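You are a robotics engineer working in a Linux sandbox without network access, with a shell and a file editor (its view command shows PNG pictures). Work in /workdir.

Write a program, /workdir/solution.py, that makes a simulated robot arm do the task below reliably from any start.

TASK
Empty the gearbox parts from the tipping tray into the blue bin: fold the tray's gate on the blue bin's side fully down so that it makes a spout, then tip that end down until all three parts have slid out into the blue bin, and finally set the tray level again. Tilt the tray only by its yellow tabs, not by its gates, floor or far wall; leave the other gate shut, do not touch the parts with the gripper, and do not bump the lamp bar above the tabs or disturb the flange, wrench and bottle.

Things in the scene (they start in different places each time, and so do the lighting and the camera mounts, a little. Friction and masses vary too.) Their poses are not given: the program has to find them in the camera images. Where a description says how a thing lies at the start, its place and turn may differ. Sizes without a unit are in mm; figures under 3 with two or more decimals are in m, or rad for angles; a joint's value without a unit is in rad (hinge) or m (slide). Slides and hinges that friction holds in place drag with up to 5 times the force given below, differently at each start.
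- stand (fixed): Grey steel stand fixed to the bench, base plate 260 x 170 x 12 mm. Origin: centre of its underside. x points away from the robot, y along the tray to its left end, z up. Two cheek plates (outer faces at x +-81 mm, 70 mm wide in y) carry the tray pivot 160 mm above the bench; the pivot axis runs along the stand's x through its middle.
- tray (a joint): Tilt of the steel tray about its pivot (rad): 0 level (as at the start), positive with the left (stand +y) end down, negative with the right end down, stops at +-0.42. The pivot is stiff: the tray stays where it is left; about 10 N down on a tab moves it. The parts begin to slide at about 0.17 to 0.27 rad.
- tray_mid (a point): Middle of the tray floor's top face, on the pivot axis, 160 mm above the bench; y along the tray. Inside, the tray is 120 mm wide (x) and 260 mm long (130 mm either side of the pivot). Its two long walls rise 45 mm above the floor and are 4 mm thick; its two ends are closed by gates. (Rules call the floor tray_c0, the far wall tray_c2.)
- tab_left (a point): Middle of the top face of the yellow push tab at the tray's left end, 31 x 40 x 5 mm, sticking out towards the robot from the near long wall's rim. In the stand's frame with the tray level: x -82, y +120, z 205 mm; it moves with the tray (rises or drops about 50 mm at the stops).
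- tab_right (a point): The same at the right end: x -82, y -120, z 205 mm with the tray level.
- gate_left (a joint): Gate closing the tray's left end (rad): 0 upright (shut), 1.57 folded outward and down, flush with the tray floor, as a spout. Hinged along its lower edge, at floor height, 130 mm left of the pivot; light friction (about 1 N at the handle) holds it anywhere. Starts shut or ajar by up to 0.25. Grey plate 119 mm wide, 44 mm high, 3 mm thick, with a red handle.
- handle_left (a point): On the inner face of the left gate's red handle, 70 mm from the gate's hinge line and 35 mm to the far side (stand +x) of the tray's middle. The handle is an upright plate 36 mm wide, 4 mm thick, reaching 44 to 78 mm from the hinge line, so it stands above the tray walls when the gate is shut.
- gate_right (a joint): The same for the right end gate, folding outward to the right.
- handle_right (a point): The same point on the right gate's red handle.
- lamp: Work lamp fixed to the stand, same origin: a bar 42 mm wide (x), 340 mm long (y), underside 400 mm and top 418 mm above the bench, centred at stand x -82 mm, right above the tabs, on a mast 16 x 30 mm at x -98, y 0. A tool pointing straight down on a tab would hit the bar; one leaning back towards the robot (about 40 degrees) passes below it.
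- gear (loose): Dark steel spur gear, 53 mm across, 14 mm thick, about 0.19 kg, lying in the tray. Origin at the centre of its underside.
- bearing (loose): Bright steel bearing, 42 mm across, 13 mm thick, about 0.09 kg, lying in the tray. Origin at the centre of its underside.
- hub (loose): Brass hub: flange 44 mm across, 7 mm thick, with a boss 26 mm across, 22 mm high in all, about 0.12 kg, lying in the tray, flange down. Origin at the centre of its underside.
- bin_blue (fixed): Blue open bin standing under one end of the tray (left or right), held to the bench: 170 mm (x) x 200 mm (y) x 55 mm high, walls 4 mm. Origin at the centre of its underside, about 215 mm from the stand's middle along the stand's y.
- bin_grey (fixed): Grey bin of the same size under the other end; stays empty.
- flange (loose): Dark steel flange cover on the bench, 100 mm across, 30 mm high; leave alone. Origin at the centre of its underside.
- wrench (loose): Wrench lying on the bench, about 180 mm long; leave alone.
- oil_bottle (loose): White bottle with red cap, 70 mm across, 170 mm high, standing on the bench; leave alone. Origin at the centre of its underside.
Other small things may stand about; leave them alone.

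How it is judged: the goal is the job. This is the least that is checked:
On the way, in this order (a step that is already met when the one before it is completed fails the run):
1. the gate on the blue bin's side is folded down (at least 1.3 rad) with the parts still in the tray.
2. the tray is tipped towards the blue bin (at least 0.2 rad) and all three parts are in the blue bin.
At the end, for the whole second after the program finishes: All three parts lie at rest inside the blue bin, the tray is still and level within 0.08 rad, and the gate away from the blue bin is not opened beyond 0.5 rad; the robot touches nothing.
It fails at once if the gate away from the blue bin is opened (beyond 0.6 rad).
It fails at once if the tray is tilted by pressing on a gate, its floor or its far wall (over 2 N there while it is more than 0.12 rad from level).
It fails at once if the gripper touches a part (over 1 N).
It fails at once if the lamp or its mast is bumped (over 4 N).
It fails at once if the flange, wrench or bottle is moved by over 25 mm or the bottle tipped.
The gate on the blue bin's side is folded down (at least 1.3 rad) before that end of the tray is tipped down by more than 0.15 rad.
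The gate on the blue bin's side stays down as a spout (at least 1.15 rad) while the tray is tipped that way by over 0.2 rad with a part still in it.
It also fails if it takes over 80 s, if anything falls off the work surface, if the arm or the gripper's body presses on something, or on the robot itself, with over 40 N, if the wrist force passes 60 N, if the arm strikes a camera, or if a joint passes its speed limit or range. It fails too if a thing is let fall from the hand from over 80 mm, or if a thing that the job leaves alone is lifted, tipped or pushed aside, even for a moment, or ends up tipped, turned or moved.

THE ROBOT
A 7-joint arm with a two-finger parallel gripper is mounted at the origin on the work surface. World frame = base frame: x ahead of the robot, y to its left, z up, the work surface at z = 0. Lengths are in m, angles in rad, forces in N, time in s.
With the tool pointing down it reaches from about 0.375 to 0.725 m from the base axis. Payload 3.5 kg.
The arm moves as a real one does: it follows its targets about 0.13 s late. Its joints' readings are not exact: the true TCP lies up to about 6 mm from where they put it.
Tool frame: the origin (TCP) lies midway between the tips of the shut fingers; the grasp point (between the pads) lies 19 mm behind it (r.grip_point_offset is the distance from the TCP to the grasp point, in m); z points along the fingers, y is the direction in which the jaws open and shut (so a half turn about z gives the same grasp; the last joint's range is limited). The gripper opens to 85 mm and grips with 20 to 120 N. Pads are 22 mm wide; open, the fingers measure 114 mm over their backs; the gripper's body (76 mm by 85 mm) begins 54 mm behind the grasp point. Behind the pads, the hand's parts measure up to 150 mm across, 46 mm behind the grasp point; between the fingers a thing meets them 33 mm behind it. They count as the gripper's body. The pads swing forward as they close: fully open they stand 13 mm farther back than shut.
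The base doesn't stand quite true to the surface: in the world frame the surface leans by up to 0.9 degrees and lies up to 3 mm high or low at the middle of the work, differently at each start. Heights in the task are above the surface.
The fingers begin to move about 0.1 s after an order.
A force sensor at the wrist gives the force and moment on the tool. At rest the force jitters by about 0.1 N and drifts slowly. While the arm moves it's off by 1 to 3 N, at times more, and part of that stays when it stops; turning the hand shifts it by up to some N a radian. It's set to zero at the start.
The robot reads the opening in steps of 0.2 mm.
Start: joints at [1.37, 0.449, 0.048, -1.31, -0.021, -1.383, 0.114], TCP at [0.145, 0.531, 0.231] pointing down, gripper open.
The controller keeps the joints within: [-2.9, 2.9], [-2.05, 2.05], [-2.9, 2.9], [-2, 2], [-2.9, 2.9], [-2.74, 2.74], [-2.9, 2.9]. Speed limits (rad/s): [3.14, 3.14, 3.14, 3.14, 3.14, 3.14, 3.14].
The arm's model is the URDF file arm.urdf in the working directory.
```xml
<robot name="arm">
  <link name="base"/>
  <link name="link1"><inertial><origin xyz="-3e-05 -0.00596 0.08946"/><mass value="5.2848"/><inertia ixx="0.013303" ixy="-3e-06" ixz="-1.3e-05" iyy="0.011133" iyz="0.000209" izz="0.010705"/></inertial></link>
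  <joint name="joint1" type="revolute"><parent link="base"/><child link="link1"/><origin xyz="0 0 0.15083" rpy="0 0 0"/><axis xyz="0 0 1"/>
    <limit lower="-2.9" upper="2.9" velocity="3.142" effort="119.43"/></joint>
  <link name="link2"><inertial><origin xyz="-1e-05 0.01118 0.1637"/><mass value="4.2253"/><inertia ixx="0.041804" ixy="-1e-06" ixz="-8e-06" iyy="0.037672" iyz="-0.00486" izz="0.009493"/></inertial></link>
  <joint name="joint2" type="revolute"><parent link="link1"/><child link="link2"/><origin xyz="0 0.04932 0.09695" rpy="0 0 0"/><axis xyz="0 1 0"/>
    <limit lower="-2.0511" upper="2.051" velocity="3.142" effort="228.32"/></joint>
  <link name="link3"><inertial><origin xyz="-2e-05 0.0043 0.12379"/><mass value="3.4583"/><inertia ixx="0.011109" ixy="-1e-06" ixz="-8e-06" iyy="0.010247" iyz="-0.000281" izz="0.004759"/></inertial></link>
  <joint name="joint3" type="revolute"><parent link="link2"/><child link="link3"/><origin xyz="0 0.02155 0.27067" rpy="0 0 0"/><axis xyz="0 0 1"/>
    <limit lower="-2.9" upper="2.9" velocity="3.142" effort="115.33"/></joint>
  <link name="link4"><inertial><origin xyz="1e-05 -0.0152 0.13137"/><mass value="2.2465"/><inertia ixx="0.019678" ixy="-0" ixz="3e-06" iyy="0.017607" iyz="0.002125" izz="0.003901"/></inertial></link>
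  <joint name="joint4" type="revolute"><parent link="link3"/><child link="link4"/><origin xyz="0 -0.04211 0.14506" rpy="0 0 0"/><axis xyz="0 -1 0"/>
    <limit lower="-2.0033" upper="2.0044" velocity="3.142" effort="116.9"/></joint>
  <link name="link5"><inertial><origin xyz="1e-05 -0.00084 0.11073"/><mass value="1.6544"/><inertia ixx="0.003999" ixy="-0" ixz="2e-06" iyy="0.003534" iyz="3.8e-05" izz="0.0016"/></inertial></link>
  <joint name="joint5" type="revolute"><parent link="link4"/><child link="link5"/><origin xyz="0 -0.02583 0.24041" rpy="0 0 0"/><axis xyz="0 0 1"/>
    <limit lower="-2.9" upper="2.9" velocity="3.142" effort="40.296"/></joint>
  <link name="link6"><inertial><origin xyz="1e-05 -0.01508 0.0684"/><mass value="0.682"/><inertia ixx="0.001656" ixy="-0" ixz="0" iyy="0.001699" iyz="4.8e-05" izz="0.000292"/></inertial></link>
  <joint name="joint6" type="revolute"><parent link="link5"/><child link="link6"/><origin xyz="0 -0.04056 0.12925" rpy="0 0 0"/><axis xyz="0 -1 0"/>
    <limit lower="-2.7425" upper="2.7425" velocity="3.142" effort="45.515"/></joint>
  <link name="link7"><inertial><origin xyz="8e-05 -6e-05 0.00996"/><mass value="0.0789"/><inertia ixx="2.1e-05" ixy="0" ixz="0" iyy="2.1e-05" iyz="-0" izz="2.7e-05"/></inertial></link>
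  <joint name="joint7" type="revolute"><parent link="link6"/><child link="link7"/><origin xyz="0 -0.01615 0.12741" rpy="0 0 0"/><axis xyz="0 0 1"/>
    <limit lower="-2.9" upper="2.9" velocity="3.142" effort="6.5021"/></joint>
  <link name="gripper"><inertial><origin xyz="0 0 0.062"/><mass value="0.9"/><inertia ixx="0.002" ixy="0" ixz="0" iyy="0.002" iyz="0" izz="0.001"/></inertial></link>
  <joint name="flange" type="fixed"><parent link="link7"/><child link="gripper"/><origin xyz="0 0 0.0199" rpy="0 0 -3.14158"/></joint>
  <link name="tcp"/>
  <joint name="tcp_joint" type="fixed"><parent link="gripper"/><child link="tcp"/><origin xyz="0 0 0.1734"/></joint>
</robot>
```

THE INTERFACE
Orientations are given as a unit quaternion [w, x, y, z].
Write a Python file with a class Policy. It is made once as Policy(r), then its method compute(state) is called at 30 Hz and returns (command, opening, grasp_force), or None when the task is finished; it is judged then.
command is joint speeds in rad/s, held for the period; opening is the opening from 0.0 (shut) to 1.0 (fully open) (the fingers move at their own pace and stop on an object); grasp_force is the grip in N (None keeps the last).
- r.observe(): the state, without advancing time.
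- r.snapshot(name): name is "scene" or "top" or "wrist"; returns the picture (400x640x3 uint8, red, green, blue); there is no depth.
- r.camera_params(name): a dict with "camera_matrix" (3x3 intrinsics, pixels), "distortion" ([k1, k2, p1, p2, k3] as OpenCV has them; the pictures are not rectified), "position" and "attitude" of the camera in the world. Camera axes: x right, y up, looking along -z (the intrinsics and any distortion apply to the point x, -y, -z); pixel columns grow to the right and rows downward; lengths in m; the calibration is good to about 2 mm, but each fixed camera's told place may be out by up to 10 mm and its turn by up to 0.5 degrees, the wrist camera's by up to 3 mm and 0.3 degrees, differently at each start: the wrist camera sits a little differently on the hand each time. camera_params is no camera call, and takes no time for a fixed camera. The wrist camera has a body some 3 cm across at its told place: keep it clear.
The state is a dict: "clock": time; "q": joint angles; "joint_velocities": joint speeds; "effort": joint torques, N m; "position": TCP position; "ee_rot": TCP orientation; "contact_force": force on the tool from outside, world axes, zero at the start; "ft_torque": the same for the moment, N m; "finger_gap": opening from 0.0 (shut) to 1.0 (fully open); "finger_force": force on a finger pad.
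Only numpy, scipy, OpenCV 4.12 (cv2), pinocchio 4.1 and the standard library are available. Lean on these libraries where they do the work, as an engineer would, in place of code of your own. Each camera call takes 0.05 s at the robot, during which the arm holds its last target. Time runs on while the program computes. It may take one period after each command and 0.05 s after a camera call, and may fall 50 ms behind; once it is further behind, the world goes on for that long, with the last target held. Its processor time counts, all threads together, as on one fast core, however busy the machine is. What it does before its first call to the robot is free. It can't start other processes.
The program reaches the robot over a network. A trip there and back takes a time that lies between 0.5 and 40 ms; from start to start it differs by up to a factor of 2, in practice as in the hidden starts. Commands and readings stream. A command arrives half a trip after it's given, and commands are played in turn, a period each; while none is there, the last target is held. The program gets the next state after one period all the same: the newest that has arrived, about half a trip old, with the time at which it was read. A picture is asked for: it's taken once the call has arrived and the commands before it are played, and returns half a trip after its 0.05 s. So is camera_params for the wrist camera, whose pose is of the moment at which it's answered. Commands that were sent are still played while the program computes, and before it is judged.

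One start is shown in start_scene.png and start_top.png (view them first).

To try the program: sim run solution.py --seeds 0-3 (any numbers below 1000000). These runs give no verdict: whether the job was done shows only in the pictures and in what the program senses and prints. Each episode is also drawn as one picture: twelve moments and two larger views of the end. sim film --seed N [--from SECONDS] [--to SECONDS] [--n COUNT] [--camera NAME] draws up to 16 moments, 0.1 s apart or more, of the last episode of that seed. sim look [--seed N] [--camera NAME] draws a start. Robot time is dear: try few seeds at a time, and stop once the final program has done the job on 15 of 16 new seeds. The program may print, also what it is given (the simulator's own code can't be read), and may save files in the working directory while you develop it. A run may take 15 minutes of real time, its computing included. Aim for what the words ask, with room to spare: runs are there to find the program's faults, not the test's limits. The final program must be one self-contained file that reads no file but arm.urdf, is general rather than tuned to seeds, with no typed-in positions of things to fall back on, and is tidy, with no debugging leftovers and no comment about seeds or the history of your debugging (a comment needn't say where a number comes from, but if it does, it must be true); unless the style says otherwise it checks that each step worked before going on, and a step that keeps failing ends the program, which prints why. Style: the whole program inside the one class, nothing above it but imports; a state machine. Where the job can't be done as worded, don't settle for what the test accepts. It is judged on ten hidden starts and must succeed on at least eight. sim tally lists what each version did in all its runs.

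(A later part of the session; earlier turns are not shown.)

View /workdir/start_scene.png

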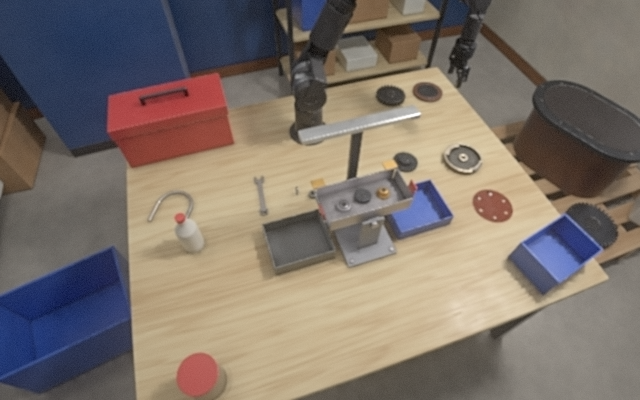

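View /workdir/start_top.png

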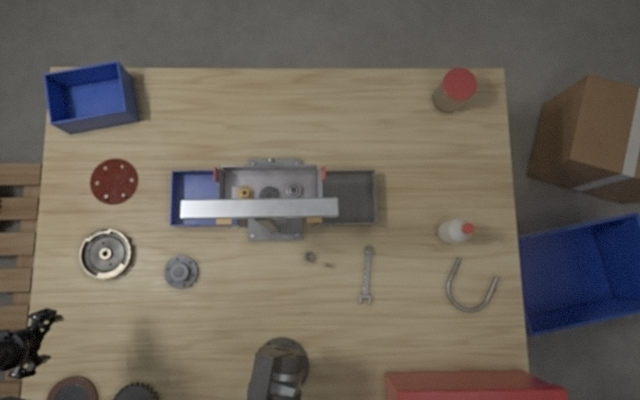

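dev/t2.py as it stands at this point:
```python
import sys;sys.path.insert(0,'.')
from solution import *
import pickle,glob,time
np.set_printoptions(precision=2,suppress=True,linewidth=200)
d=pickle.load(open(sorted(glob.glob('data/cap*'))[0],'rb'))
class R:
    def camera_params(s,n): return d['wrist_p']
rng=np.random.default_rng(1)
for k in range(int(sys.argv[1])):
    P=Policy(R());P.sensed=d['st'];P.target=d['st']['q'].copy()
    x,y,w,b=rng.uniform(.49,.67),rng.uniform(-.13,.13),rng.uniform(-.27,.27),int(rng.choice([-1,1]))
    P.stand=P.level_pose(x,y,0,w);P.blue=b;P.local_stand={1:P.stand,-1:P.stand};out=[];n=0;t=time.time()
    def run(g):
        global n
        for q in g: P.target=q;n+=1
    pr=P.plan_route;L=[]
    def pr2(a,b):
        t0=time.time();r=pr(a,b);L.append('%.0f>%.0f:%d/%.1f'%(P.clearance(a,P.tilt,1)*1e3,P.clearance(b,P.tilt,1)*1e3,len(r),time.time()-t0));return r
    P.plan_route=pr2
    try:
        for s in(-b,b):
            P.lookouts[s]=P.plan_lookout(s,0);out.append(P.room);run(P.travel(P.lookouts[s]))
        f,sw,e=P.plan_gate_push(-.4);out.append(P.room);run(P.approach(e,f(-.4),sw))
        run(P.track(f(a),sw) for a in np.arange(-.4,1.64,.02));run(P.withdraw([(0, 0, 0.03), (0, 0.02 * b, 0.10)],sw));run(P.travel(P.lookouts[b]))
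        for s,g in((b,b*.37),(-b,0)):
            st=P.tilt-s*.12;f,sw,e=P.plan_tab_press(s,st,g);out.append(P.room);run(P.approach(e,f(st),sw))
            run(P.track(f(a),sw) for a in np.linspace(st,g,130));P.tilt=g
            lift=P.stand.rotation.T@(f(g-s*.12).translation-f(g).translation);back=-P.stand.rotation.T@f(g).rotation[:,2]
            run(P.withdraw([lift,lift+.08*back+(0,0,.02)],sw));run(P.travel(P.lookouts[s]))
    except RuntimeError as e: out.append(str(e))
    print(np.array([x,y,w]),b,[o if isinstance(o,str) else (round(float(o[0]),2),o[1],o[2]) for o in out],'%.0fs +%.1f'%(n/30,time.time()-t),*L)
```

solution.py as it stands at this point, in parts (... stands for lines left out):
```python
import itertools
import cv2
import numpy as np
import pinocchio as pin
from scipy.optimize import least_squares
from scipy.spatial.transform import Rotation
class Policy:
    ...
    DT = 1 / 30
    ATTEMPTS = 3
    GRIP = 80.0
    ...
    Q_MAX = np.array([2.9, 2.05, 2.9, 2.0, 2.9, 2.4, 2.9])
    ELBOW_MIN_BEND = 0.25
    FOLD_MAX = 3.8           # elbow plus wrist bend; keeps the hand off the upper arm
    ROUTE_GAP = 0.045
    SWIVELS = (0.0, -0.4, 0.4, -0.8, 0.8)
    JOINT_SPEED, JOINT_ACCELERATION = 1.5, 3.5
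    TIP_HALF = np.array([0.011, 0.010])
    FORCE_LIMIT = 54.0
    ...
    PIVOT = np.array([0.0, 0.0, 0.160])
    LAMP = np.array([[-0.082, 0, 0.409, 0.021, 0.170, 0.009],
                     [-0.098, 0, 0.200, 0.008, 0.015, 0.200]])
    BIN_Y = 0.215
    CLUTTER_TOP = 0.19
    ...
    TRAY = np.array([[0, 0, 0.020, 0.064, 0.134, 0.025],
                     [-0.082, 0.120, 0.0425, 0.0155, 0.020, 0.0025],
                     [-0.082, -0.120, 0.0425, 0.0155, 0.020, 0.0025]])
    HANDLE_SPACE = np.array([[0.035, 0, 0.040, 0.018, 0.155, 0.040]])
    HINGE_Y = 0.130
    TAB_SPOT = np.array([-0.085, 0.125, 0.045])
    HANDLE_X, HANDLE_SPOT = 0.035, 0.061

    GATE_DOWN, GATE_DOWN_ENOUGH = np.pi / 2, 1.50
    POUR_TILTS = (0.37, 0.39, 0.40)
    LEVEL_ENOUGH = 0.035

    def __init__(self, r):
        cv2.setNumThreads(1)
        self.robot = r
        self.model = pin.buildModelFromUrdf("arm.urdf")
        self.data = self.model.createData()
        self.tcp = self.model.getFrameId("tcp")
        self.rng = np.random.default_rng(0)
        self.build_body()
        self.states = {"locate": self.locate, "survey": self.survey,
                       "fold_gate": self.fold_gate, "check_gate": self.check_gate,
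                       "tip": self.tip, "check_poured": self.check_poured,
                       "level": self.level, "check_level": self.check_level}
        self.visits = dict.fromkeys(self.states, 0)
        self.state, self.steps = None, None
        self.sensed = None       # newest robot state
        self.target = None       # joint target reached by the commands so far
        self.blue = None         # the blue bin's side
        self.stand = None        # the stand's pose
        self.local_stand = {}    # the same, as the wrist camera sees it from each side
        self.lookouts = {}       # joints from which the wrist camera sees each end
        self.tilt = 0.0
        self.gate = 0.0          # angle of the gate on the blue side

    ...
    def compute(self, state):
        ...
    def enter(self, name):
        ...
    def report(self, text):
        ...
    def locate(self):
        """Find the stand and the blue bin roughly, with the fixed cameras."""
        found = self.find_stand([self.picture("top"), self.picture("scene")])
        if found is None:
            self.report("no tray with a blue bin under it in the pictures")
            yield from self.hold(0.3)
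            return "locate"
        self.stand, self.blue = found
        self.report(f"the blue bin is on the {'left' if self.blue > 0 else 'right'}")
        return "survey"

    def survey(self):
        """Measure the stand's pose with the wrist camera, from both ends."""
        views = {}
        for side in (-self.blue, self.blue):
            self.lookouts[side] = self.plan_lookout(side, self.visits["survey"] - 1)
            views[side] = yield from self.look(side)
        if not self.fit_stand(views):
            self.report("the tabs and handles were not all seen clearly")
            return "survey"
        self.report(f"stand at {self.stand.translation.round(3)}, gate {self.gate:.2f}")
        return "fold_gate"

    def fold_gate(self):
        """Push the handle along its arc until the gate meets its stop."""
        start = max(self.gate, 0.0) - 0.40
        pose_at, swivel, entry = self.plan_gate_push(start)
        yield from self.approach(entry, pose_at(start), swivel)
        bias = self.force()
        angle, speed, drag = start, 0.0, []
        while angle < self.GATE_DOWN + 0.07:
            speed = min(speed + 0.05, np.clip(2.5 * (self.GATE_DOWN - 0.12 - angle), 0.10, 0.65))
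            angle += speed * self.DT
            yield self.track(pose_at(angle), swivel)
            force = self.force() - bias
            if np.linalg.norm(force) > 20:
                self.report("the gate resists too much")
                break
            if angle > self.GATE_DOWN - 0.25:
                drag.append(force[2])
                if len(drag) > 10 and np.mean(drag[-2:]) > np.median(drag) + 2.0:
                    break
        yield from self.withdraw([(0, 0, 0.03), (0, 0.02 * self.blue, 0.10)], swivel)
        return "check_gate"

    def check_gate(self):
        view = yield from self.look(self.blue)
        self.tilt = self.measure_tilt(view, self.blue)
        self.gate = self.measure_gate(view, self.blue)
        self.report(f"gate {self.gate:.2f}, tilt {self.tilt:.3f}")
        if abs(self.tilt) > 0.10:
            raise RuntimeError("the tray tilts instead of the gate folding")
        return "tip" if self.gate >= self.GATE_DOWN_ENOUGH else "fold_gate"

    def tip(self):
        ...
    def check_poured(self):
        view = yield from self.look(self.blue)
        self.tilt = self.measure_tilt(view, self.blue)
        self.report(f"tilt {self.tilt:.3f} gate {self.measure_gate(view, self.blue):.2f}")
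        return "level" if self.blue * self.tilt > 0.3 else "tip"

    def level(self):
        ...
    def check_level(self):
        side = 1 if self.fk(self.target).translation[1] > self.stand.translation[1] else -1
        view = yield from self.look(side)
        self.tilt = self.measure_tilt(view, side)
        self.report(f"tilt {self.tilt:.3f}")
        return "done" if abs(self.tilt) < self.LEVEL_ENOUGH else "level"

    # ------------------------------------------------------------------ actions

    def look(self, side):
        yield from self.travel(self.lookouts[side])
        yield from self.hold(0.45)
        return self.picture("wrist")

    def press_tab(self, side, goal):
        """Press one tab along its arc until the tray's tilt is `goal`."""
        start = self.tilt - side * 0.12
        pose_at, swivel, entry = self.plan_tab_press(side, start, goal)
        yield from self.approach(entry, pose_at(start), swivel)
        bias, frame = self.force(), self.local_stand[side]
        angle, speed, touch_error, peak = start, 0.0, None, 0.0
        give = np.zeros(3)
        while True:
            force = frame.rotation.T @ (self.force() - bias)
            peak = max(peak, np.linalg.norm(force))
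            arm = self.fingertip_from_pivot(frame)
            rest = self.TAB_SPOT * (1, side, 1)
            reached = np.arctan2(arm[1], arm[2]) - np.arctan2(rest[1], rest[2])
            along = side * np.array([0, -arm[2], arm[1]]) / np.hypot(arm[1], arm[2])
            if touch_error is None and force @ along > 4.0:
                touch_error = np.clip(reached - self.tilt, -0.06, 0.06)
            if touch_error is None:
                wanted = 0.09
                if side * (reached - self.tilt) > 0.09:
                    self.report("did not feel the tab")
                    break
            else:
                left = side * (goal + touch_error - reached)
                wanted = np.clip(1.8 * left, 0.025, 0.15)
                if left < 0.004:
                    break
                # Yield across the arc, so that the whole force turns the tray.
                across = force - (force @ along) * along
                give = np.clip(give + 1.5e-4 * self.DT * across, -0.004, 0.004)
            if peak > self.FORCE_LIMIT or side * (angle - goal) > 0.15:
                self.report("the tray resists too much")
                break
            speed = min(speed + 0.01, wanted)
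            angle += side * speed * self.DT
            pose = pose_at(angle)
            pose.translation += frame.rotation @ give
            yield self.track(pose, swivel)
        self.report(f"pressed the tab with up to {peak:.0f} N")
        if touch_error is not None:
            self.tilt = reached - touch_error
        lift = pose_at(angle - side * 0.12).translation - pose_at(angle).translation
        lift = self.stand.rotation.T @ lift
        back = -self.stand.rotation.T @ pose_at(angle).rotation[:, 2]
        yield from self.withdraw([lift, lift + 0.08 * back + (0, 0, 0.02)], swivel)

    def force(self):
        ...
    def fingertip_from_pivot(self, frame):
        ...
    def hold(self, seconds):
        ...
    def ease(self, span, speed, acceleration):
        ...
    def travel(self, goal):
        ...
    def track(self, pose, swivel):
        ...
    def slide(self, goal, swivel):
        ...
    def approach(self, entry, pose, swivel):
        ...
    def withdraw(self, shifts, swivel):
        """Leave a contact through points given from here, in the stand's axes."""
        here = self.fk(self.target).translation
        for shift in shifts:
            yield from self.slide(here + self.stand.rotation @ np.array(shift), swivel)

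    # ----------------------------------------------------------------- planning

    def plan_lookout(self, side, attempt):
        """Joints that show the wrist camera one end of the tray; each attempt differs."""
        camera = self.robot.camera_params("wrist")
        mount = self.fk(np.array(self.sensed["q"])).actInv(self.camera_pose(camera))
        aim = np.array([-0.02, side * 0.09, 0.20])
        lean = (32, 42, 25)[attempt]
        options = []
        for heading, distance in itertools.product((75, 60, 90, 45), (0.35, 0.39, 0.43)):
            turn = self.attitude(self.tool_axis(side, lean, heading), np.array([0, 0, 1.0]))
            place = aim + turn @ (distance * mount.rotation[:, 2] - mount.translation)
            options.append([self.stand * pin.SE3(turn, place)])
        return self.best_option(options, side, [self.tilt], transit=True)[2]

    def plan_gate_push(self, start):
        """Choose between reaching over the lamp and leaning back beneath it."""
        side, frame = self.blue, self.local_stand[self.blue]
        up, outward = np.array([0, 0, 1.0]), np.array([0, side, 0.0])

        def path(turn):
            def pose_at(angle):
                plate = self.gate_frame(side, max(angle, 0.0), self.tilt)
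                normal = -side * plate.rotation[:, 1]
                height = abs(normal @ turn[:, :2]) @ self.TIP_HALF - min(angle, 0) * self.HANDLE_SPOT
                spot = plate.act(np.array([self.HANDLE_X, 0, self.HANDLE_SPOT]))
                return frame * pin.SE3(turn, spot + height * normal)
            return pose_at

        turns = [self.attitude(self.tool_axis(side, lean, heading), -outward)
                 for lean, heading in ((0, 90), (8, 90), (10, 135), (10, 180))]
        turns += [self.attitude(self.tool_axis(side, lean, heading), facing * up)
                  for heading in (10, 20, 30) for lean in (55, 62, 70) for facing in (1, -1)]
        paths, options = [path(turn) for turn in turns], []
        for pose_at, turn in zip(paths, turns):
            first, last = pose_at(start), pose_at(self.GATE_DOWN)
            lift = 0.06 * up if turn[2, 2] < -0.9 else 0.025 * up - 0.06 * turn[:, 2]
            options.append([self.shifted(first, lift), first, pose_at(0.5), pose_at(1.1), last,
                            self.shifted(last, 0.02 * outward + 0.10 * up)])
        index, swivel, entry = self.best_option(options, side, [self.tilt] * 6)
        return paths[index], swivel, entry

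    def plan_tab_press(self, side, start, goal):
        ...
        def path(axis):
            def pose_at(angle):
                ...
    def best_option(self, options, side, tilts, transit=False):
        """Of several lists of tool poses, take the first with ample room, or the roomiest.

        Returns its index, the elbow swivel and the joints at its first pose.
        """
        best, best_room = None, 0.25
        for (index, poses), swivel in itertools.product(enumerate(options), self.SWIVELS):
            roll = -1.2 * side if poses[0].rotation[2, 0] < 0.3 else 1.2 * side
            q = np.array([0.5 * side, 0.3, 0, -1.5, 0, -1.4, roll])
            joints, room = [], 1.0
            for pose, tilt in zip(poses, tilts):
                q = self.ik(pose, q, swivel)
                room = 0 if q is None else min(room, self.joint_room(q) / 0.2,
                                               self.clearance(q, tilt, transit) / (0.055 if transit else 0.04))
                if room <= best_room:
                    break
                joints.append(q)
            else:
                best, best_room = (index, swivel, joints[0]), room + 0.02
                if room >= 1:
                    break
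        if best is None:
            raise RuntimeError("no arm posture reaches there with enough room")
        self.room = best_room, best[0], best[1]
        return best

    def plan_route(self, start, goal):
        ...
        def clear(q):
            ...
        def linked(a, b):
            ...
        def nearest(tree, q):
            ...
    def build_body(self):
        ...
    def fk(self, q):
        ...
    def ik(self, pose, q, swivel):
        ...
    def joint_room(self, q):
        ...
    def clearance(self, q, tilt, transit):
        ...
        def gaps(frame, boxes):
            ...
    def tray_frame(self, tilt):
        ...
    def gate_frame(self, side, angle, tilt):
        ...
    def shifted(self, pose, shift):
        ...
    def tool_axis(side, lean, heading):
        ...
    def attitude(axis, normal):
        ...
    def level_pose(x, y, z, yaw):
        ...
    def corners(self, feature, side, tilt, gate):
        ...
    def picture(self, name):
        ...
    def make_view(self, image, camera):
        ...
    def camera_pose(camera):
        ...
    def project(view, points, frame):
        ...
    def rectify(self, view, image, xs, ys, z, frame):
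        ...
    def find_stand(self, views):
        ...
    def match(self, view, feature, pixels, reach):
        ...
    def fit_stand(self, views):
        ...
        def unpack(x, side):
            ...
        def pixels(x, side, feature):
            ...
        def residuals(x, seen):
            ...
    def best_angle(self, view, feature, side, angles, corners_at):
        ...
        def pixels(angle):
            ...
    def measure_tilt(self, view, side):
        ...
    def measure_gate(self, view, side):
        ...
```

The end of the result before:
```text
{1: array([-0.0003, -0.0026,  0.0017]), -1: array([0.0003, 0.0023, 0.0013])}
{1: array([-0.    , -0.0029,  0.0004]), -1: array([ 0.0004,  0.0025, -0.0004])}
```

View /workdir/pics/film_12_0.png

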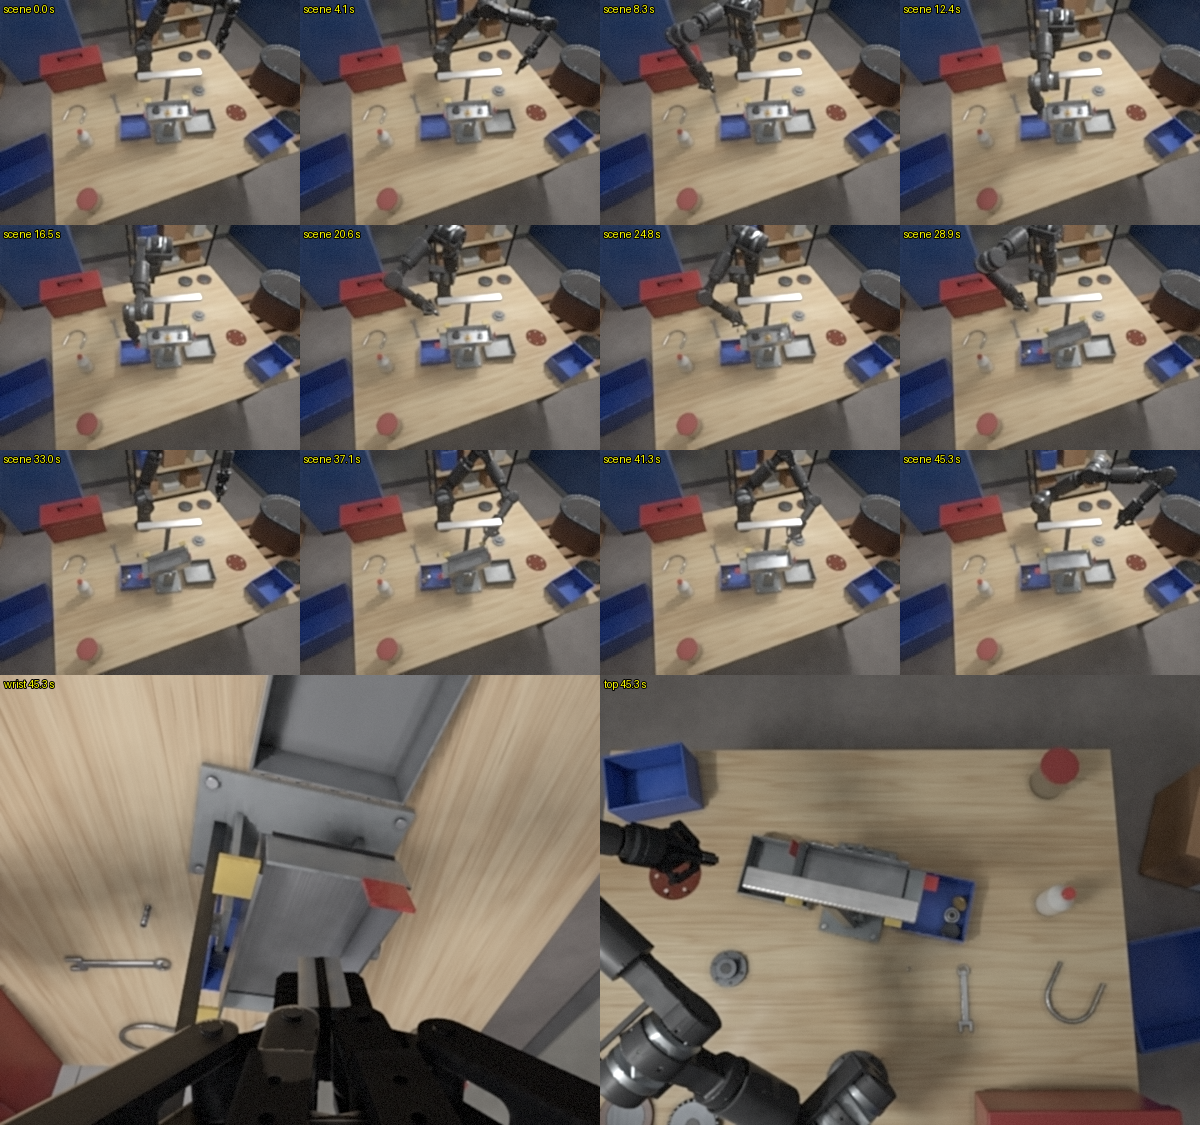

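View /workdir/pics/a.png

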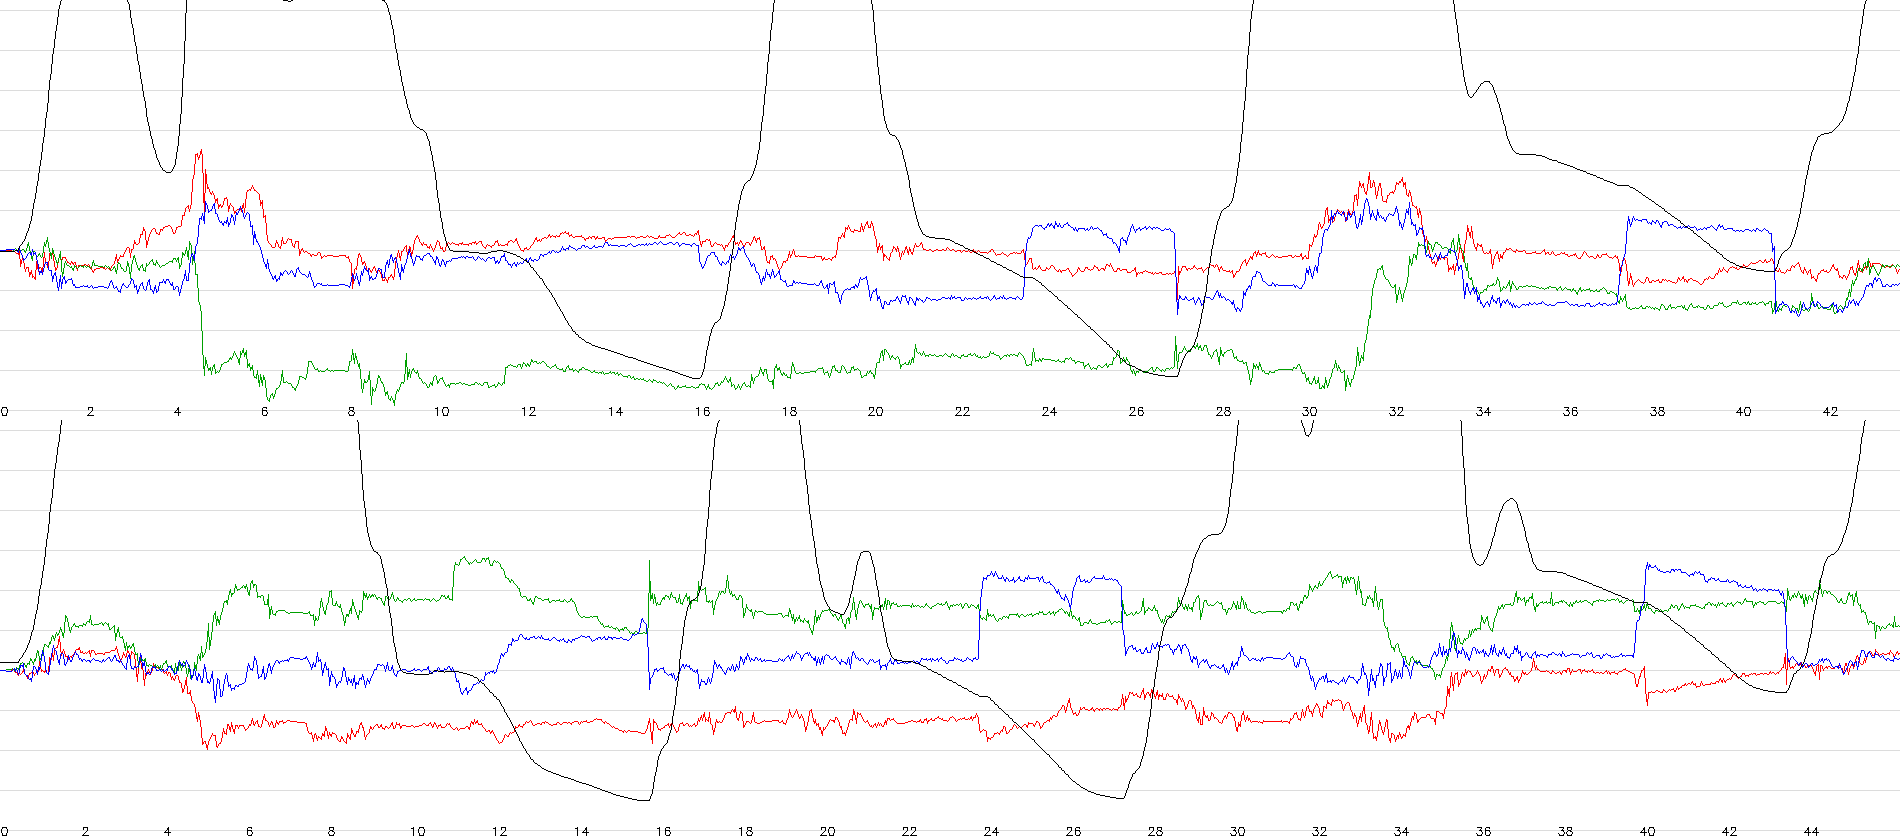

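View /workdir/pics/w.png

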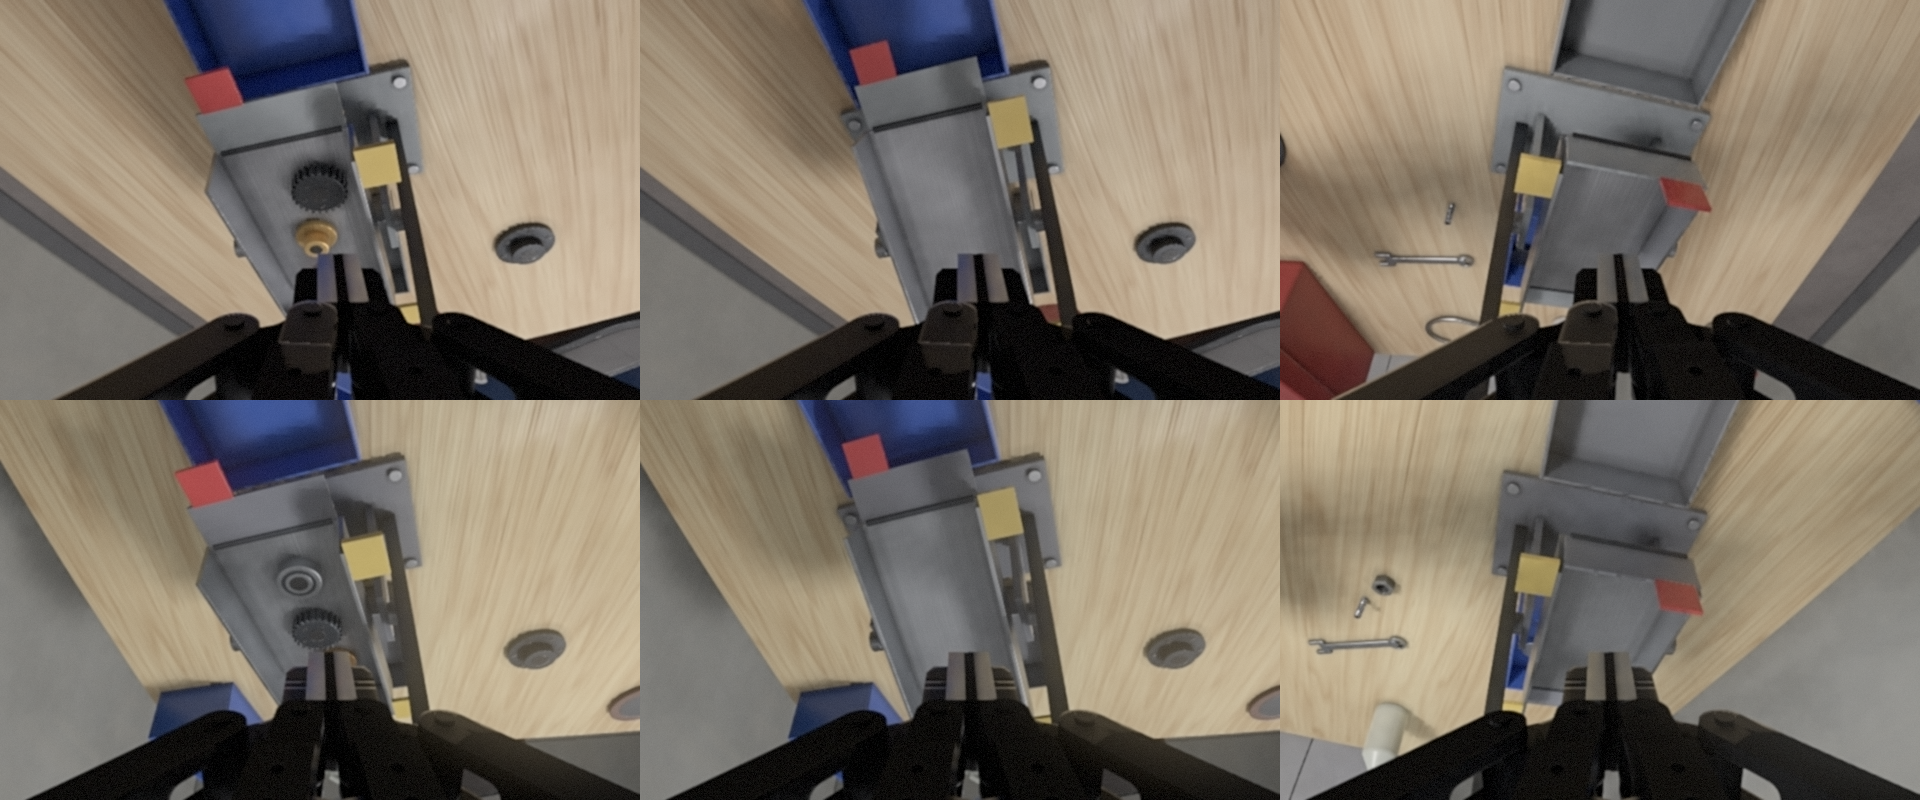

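```bash
cd /workdir; cat > dev/ov.py <<'E'
import sys;sys.path.insert(0,'.')
from solution import *
import pickle
P=Policy(None);rows=[]
for n in sys.argv[1:]:
    d=pickle.load(open('data/run_%s.pkl'%n,'rb'));P.stand=pin.SE3(d['stand']);P.local_stand={k:pin.SE3(v) for k,v in d['local'].items()};b=d['blue'];row=[]
    W=[p for p in d['pics'] if p['name']=='wrist']
    for p in W[1:4]:
        v=P.make_view(p['image'],p['camera']);P.tilt=P.measure_tilt(v,b);a=P.dbg;g=P.measure_gate(v,b);print(p['state'],P.tilt,a,g,P.dbg,v['pose'].translation)
        im=cv2.resize(p['image'],None,fx=2,fy=2,interpolation=cv2.INTER_CUBIC)
        for f in('tab','handle'):
            px=P.project(v,P.corners(f,b,P.tilt,g if p['state']=='survey' else 1.57),P.local_stand[b])*2+.5
            cv2.polylines(im,[cv2.convexHull(px.round().astype(np.int32))],1,(0,255,0))
        G=P.gate_frame(b,g if p['state']=='survey' else 1.57,P.tilt)
        px=P.project(v,np.array([[-.0595,0,0],[.0595,0,0],[.0595,0,.044],[-.0595,0,.044]]),P.local_stand[b]*G)*2+.5
        cv2.polylines(im,[px.round().astype(np.int32)],1,(0,255,255))
        row.append(im[40:560,300:940])
    rows.append(np.hstack(row))
cv2.imwrite('pics/w.png',np.vstack(rows)[...,::-1])
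E
python3 dev/ov.py 515_-2 579_115
```

View /workdir/pics/w.png

```text
survey 0.005997871395414417 (np.float32(0.9220028), array([0, 1])) 0.2646857995716943 (np.float32(0.9600761), array([1, 0])) [ 0.34264198 -0.33190509  0.46711262]
check_gate 0.005815720578639327 (np.float32(0.92214435), array([0, 0])) 1.588500530471723 (np.float32(0.97817546), array([0, 0])) [ 0.34350438 -0.33119079  0.46710864]
check_poured -0.37879965178212555 (np.float32(0.88562393), array([-1,  0])) 1.5635304951152447 (np.float32(0.9852044), array([0, 0])) [ 0.34231952 -0.33212339  0.46704677]
survey 0.004997915649958766 (np.float32(0.92130053), array([0, 0])) 0.10802246597543012 (np.float32(0.9578264), array([1, 0])) [ 0.54176564 -0.25340639  0.4687176 ]
check_gate 0.005277520092485256 (np.float32(0.9303012), array([0, 1])) 1.7061635749310036 (np.float32(0.9693353), array([-1,  0])) [ 0.54200808 -0.25333524  0.46841601]
check_poured -0.39713974648282346 (np.float32(0.90585387), array([1, 0])) 1.5577305233755048 (np.float32(0.9656018), array([-3, -5])) [ 0.54121803 -0.25470997  0.46816578]
```

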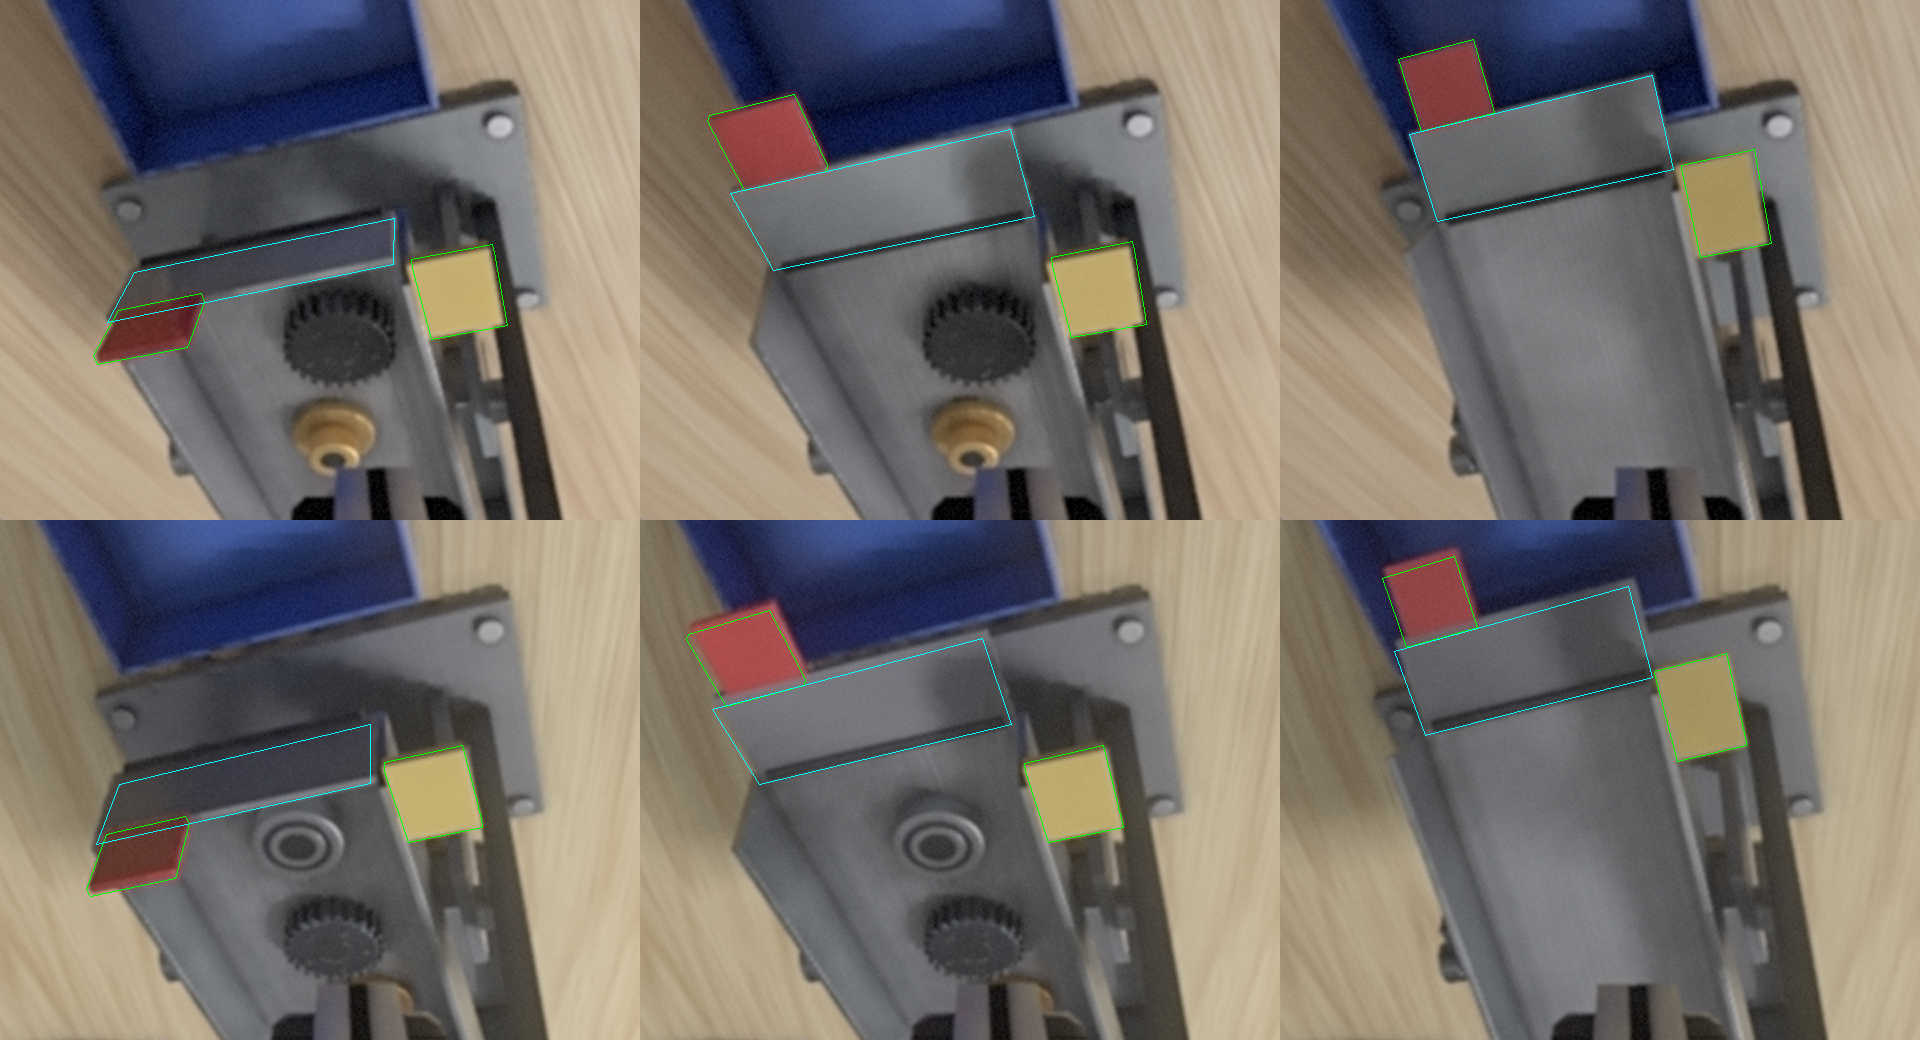

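```bash
cd /workdir; cat > dev/tc.py <<'E'
import sys;sys.path.insert(0,'.')
from solution import *
import pickle
np.set_printoptions(precision=1,suppress=True,linewidth=200)
P=Policy(None)
for n in sys.argv[1:]:
    d=pickle.load(open('data/run_%s.pkl'%n,'rb'));S=pin.SE3(d['stand']);b=d['blue'];o=[]
    for st,side in(('tip',b),('level',-b)):
        L=[l for l in d['log'] if l[0]==st];F=np.array([l[4][2] for l in L]);Z=np.array([P.fk(l[2]).translation[2] for l in L]);m=Z.argmin()
        k=next(i for i in range(m-10,0,-1) if F[i]<F[m-10]-6 and F[i-3]<F[m-10]-6)+1
        e=(S*P.tray_frame(L[0][5] if st=='tip' else L[5][5])).actInv(P.fk(L[k][2]).act(np.array([.011,0,0])))
        o+=[st,e*1e3,'cmd-meas',(P.fk(L[m][3]).translation-P.fk(L[m][2]).translation)*1e3]
    L=[l for l in d['log'] if l[0]=='fold_gate'];E=[]
    for l in L:
        T=S.actInv(P.fk(l[2]));E.append(T.translation-[0,0,.16+abs(T.rotation[2,:2])@P.TIP_HALF])
    E=np.array(E);print(n,'z0 %.1f'%(S.translation[2]*1e3),*o,'gate',E[E[:,2].argmin()]*1e3)
E
python3 dev/tc.py 515_-2 579_115
```

```text
515_-2 z0 5.2 tip [ -86.6 -124.9   41.9] cmd-meas [0.2 1.2 3.7] level [-84.2 125.1  44.6] cmd-meas [-2.  -0.1 -2.4] gate [  33.9 -190.6   -1.9]
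579_115 z0 0.1 tip [ -84.9 -126.3   43.6] cmd-meas [0.2 2.4 0.9] level [-84.2 123.9  44.7] cmd-meas [-2.2  1.3 -2.2] gate [  35.1 -192.6   -0.5]
```

```bash
cd /workdir; python3 - <<'E'
s=open('solution.py').read()
def rep(a,b):
    global s
    assert s.count(a)==1,a
    s=s.replace(a,b)
a=s.index('    def plan_lookout');b=s.index('    def plan_gate_push')
s=s[:a]+'''    def plan_lookout(self, side, aim, leans, distances):
        """Joints that point the wrist camera at `aim` (y outward) from beyond one end."""
        options = []
        for lean, heading, distance in itertools.product(leans, (75, 60, 90, 45), distances):
            turn = self.attitude(self.tool_axis(side, lean, heading), np.array([0, 0, 1.0]))
            back = distance * self.mount.rotation[:, 2] - self.mount.translation
            options.append([self.stand * pin.SE3(turn, np.multiply(aim, (1, side, 1)) + turn @ back)])
        return self.best_option(options, side, [self.tilt], transit=True)[2]

'''+s[b:]
rep('''        views = {}
        for side in (-self.blue, self.blue):
            self.lookouts[side] = self.plan_lookout(side, self.visits["survey"] - 1)
            views[side] = yield from self.look(side)
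''','''        views, lean = {}, (32, 42, 25)[self.visits["survey"] - 1]
        for side in (-self.blue, self.blue):
            self.lookouts[side] = self.plan_lookout(side, (-0.02, 0.09, 0.20), (lean,), (0.35, 0.39, 0.43))
            views[side] = yield from self.look(self.lookouts[side])
''')
s=s.replace("self.look(self.blue)","self.look(self.lookouts[self.blue])").replace("self.look(side)","self.look(self.lookouts[side])")
rep('''    def look(self, side):
        yield from self.travel(self.lookouts[side])''','''    def look(self, lookout):
        yield from self.travel(lookout)''')
rep('''        found = self.find_stand(''','''        camera = self.camera_pose(self.robot.camera_params("wrist"))
        self.mount = self.fk(np.array(self.sensed["q"])).actInv(camera)
        found = self.find_stand(''')
rep('''        self.blue = None  ''','''        self.mount = None        # the wrist camera's pose on the tool
        self.blue = None  ''')
rep('''        self.tilt = 0.0
''','''        self.tab_drag = None     # force on a tab that keeps the tray turning
        self.tilt = 0.0
''')
rep("while angle < self.GATE_DOWN + 0.07:","while angle < self.GATE_DOWN + 0.20:")
rep('''                if len(drag) > 10 and np.mean(drag[-2:]) > np.median(drag) + 2.0:
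''','''                rise = np.mean(drag[-2:]) - np.median(drag)
                if rise > (2.0 if angle > self.GATE_DOWN - 0.04 else 4.0):
''')
rep('''                # Yield across''','''                if self.tab_drag is None and side * (reached - touch_error - self.tilt) > 0.08:
                    self.tab_drag = peak
                # Yield across''')
rep('''            if peak > self.FORCE_LIMIT or''','''            limit = np.inf if self.tab_drag is None else 1.5 * self.tab_drag + 10
            if peak > min(limit, self.FORCE_LIMIT) or''')
rep('''        self.report(f"tilt {self.tilt:.3f} gate {self.measure_gate(view, self.blue):.2f}")
''','''        self.report(f"tilt {self.tilt:.3f} gate {self.measure_gate(view, self.blue):.2f}")
        view = yield from self.look(self.plan_lookout(self.blue, *self.BIN_VIEW))
        view = yield from self.look(self.plan_lookout(self.blue, *self.FLOOR_VIEW))
''')
rep('''    GATE_DOWN, GATE''','''    # Wrist camera views: the point aimed at, tool leans, distances.
    BIN_VIEW = ((0, 0.19, 0.0), (15, 22, 8), (0.46, 0.52))
    FLOOR_VIEW = ((0, -0.02, 0.17), (40, 46, 34), (0.48, 0.52))

    GATE_DOWN, GATE''')
rep("        self.room = best_room, best[0], best[1]\n","        self.room = best_room, best[0], best[1]\n")
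open('solution.py','w').write(s)
s=open('dev/t2.py').read()
s=s.replace("P.plan_lookout(s,0)","P.plan_lookout(s,(-0.02, 0.09, 0.20), (32,), (0.35, 0.39, 0.43))").replace("    P.stand=P.level","    P.mount=P.fk(P.target).actInv(P.camera_pose(d['wrist_p']))\n    P.stand=P.level")
s=s.replace("run(P.travel(P.lookouts[s]))\n    except","run(P.travel(P.lookouts[s]))\n            if s==b:\n                for V in(P.BIN_VIEW,P.FLOOR_VIEW): q=P.plan_lookout(s,*V);out.append(P.room);run(P.travel(q))\n    except").replace(",*L)",")")
open('dev/t2.py','w').write(s)
E
python3 dev/t2.py 40
```

```text
[ 0.58  0.12 -0.19] 1 [(1.02, 1, 0.0), (1.02, 11, 0.0), (0.53, 18, 0.0), (1.02, 0, 0.0), (1.02, 6, 0.4), (1.02, 6, 0.0), (0.83, 16, 0.0)] 42s +0.5
[ 0.55 -0.02  0.18] 1 [(1.02, 5, 0.0), (1.02, 1, 0.0), (1.0, 0, 0.0), (1.02, 10, -0.8), (1.02, 0, 0.0), (1.02, 1, 0.0), (1.02, 7, -0.4)] 43s +0.5
[ 0.56  0.01 -0.26] 1 [(1.02, 1, 0.0), (1.01, 5, 0.4), (0.69, 0, 0.0), (1.02, 0, 0.0), (1.02, 2, 0.0), (1.02, 3, 0.0), (0.9, 14, -0.8)] 42s +0.5
[ 0.59 -0.04  0.16] 1 [(1.02, 5, 0.8), (1.02, 1, 0.0), (1.0, 0, 0.0), (1.02, 10, -0.8), (1.02, 0, 0.0), (1.02, 1, 0.0), (1.02, 3, -0.4)] 43s +0.4
[ 0.54 -0.01 -0.2 ] -1 [(1.02, 1, 0.4), (1.02, 1, 0.0), (1.0, 0, 0.0), (1.02, 8, -0.4), (1.02, 0, 0.0), (1.02, 1, 0.0), (0.99, 14, 0.0)] 39s +0.4
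[ 0.53 -0.06  0.14] -1 [(1.02, 1, 0.0), (1.02, 5, 0.0), (0.99, 0, 0.0), (1.02, 0, 0.0), (1.02, 0, 0.4), (1.02, 3, 0.0), (0.84, 17, 0.0)] 40s +0.4
[ 0.54 -0.    0.26] 1 [(1.02, 5, 0.0), (1.02, 1, 0.0), (1.0, 0, 0.0), (1.02, 11, -0.4), (1.02, 0, 0.0), (1.02, 1, 0.0), (1.02, 3, -0.8)] 41s +0.4
[ 0.62  0.01 -0.12] 1 [(1.02, 1, 0.0), (1.02, 5, 0.0), (0.53, 18, 0.0), (1.02, 0, 0.0), (1.02, 2, 0.0), (1.02, 3, 0.0), (1.02, 12, -0.8)] 43s +0.4
[0.52 0.12 0.01] -1 [(1.02, 5, 0.0), (1.02, 1, 0.0), (1.0, 0, 0.0), (1.0, 8, -0.8), (1.02, 0, 0.0), (1.02, 1, 0.0), (1.02, 12, -0.8)] 40s +0.4
[0.6  0.07 0.06] -1 [(1.02, 1, 0.4), (1.02, 1, 0.0), (0.84, 1, 0.0), (1.02, 0, 0.0), (1.02, 0, 0.0), (1.02, 1, 0.0), (0.99, 14, 0.0)] 39s +0.4
[ 0.66 -0.12  0.02] 1 [(1.02, 11, 0.0), (1.02, 1, 0.0), (1.01, 1, 0.4), (1.02, 8, -0.4), (1.02, 0, 0.0), (1.02, 1, 0.0), (1.02, 3, 0.0)] 41s +0.5
[0.5  0.04 0.19] -1 [(1.02, 1, 0.0), (1.02, 1, 0.0), (1.0, 0, 0.0), (1.02, 0, 0.0), (1.02, 0, 0.0), (1.0, 1, 0.0), (0.83, 16, -0.8)] 41s +0.4
[ 0.6  -0.06  0.18] 1 [(1.02, 11, 0.0), (1.02, 1, 0.0), (1.0, 0, 0.0), (1.02, 10, -0.8), (1.02, 0, 0.0), (1.02, 1, 0.0), (1.02, 3, 0.0)] 44s +0.4
[ 0.58  0.07 -0.19] 1 [(1.02, 1, 0.0), (1.02, 11, 0.0), (0.52, 0, 0.4), (1.02, 0, 0.0), (1.02, 6, 0.0), (1.02, 3, 0.0), (0.97, 14, -0.8)] 42s +0.4
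[0.64 0.05 0.16] 1 [(1.02, 5, 0.0), (1.02, 1, 0.0), (0.9, 1, 0.4), (1.02, 0, -0.8), (1.02, 0, 0.0), (1.02, 1, 0.0), (1.02, 3, -0.4)] 41s +0.4
[ 0.63 -0.08 -0.23] -1 [(1.02, 5, 0.0), (1.02, 1, 0.0), (0.67, 1, 0.4), (1.02, 0, 0.0), (1.02, 0, 0.0), (1.02, 1, 0.0), (1.02, 12, -0.4)] 40s +0.4
[0.64 0.09 0.2 ] -1 [(1.02, 1, 0.0), (1.02, 5, 0.0), (0.53, 18, 0.0), (1.02, 0, 0.0), (1.02, 2, 0.0), (1.02, 3, 0.0), (0.99, 14, 0.0)] 41s +0.4
[ 0.54 -0.13  0.08] -1 [(1.02, 1, 0.0), (1.02, 11, 0.0), (0.78, 0, 0.0), (1.02, 0, 0.0), (1.02, 2, 0.0), (1.02, 3, 0.0), (0.84, 17, -0.4)] 41s +0.5
[ 0.62  0.09 -0.12] -1 [(1.02, 11, 0.0), (1.02, 1, 0.0), (1.01, 1, 0.4), (1.02, 0, -0.8), (1.02, 0, 0.0), (1.02, 1, 0.0), (1.02, 7, -0.4)] 40s +0.4
[0.61 0.08 0.25] -1 [(1.02, 1, 0.0), (1.02, 5, 0.0), (0.56, 0, 0.4), (1.02, 0, 0.0), (1.02, 2, 0.0), (1.02, 3, 0.0), (0.98, 14, -0.8)] 43s +0.4
[ 0.52 -0.    0.21] 1 [(1.02, 1, 0.4), (1.02, 1, 0.0), (1.0, 0, 0.0), (1.02, 11, -0.4), (1.02, 0, 0.0), (1.02, 1, 0.0), (1.02, 7, -0.4)] 39s +0.4
[ 0.6  -0.12  0.09] -1 [(1.02, 1, 0.0), (1.02, 11, 0.0), (0.53, 18, 0.0), (1.02, 0, 0.0), (1.02, 6, 0.0), (1.0, 3, 0.8), (0.83, 16, -0.8)] 41s +0.5
[0.66 0.08 0.21] -1 [(1.02, 1, 0.0), (1.02, 5, 0.8), (0.53, 18, 0.0), (1.02, 0, 0.0), (1.02, 2, 0.4), (1.02, 3, 0.0), (0.99, 14, 0.0)] 46s +0.4
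[ 0.53  0.07 -0.16] 1 [(1.02, 1, 0.0), (1.02, 5, 0.0), (0.8, 0, 0.0), (1.02, 0, 0.0), (1.02, 2, 0.0), (1.02, 3, 0.0), (0.83, 16, 0.0)] 43s +0.5
[ 0.64 -0.11  0.18] -1 [(1.02, 1, 0.0), (0.84, 11, 0.8), (0.53, 18, 0.0), (1.02, 0, 0.0), 'no arm posture reaches there with enough room'] 28s +0.4
[ 0.56 -0.05  0.1 ] -1 [(1.02, 1, 0.0), (1.02, 5, 0.0), (0.86, 0, 0.0), (1.02, 0, 0.0), (1.02, 0, 0.8), (1.02, 3, 0.0), (0.83, 16, -0.4)] 41s +0.4
[ 0.52 -0.03 -0.27] 1 [(1.02, 1, 0.0), (1.02, 1, 0.0), (1.01, 1, -0.4), (1.02, 0, -0.4), (1.02, 0, 0.0), (1.02, 3, 0.0), (0.85, 14, -0.8)] 41s +0.4
[ 0.57 -0.1   0.07] -1 [(1.02, 1, 0.0), (1.02, 5, 0.8), (0.67, 0, 0.0), (1.02, 0, 0.0), (1.02, 2, 0.0), (1.02, 3, 0.0), (0.83, 16, -0.8)] 43s +0.4
[0.56 0.06 0.08] -1 [(1.02, 1, 0.0), (1.02, 1, 0.0), (1.01, 1, 0.0), (1.02, 0, -0.4), (1.02, 0, 0.0), (1.02, 1, 0.0), (0.99, 14, -0.4)] 40s +0.3
[0.65 0.03 0.17] -1 [(1.02, 1, 0.0), (1.02, 5, 0.8), (0.53, 18, 0.0), (1.02, 0, 0.0), (1.02, 2, 0.4), (1.02, 3, 0.0), (0.99, 14, -0.4)] 41s +0.4
[ 0.55  0.01 -0.16] 1 [(1.02, 1, 0.0), (1.02, 5, 0.0), (1.01, 1, -0.4), (1.02, 0, -0.4), (1.02, 0, 0.4), (1.02, 3, 0.0), (0.99, 14, -0.4)] 45s +0.4
[ 0.53 -0.06 -0.23] 1 [(1.02, 1, 0.0), (1.02, 1, 0.0), (1.0, 0, -0.4), (1.02, 0, -0.8), (1.02, 0, 0.0), (1.02, 1, 0.0), (0.99, 14, -0.4)] 40s +0.4
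[0.54 0.07 0.11] 1 [(1.02, 1, 0.0), (1.02, 1, 0.0), (1.0, 0, 0.0), (1.02, 8, -0.4), (1.02, 0, 0.0), (1.02, 1, 0.0), (1.02, 12, -0.8)] 41s +0.4
[ 0.56 -0.02  0.09] -1 [(1.02, 1, 0.0), (1.02, 1, 0.4), (0.94, 0, 0.0), (1.02, 0, 0.0), (1.02, 0, 0.0), (1.02, 3, 0.0), (0.83, 16, 0.0)] 42s +0.4
[0.57 0.02 0.18] 1 [(1.02, 1, 0.8), (1.02, 1, 0.0), (1.0, 0, 0.0), (1.02, 10, -0.4), (1.02, 0, 0.0), (1.02, 1, 0.0), (1.02, 7, -0.4)] 40s +0.4
[ 0.56 -0.01 -0.07] 1 [(1.02, 1, 0.0), (1.02, 1, 0.0), (1.0, 0, -0.4), (1.02, 8, -0.4), (1.02, 0, 0.0), (1.02, 1, 0.0), (1.02, 12, -0.8)] 42s +0.4
[ 0.51 -0.08 -0.12] -1 [(1.02, 1, 0.0), (1.02, 1, 0.0), (1.02, 2, 0.0), (1.02, 0, -0.4), (1.02, 0, 0.0), (1.02, 1, 0.0), (0.83, 16, 0.0)] 39s +0.3
[0.55 0.02 0.25] -1 [(1.02, 1, 0.0), (1.02, 5, 0.0), (0.92, 0, 0.0), (1.02, 0, 0.0), (1.02, 0, 0.8), (1.02, 3, 0.0), (0.83, 16, -0.8)] 42s +0.4
[0.63 0.08 0.14] 1 [(1.02, 5, 0.0), (1.02, 1, 0.4), (0.69, 0, 0.0), (1.02, 0, -0.8), (1.02, 0, 0.4), (1.02, 3, 0.0), (1.02, 7, -0.4)] 43s +0.4
[0.66 0.05 0.  ] 1 [(1.02, 1, 0.4), (1.02, 5, 0.0), (0.53, 18, 0.0), (1.02, 0, 0.0), (1.02, 2, 0.4), (1.02, 3, 0.0), (1.02, 7, -0.8)] 43s +0.4
```

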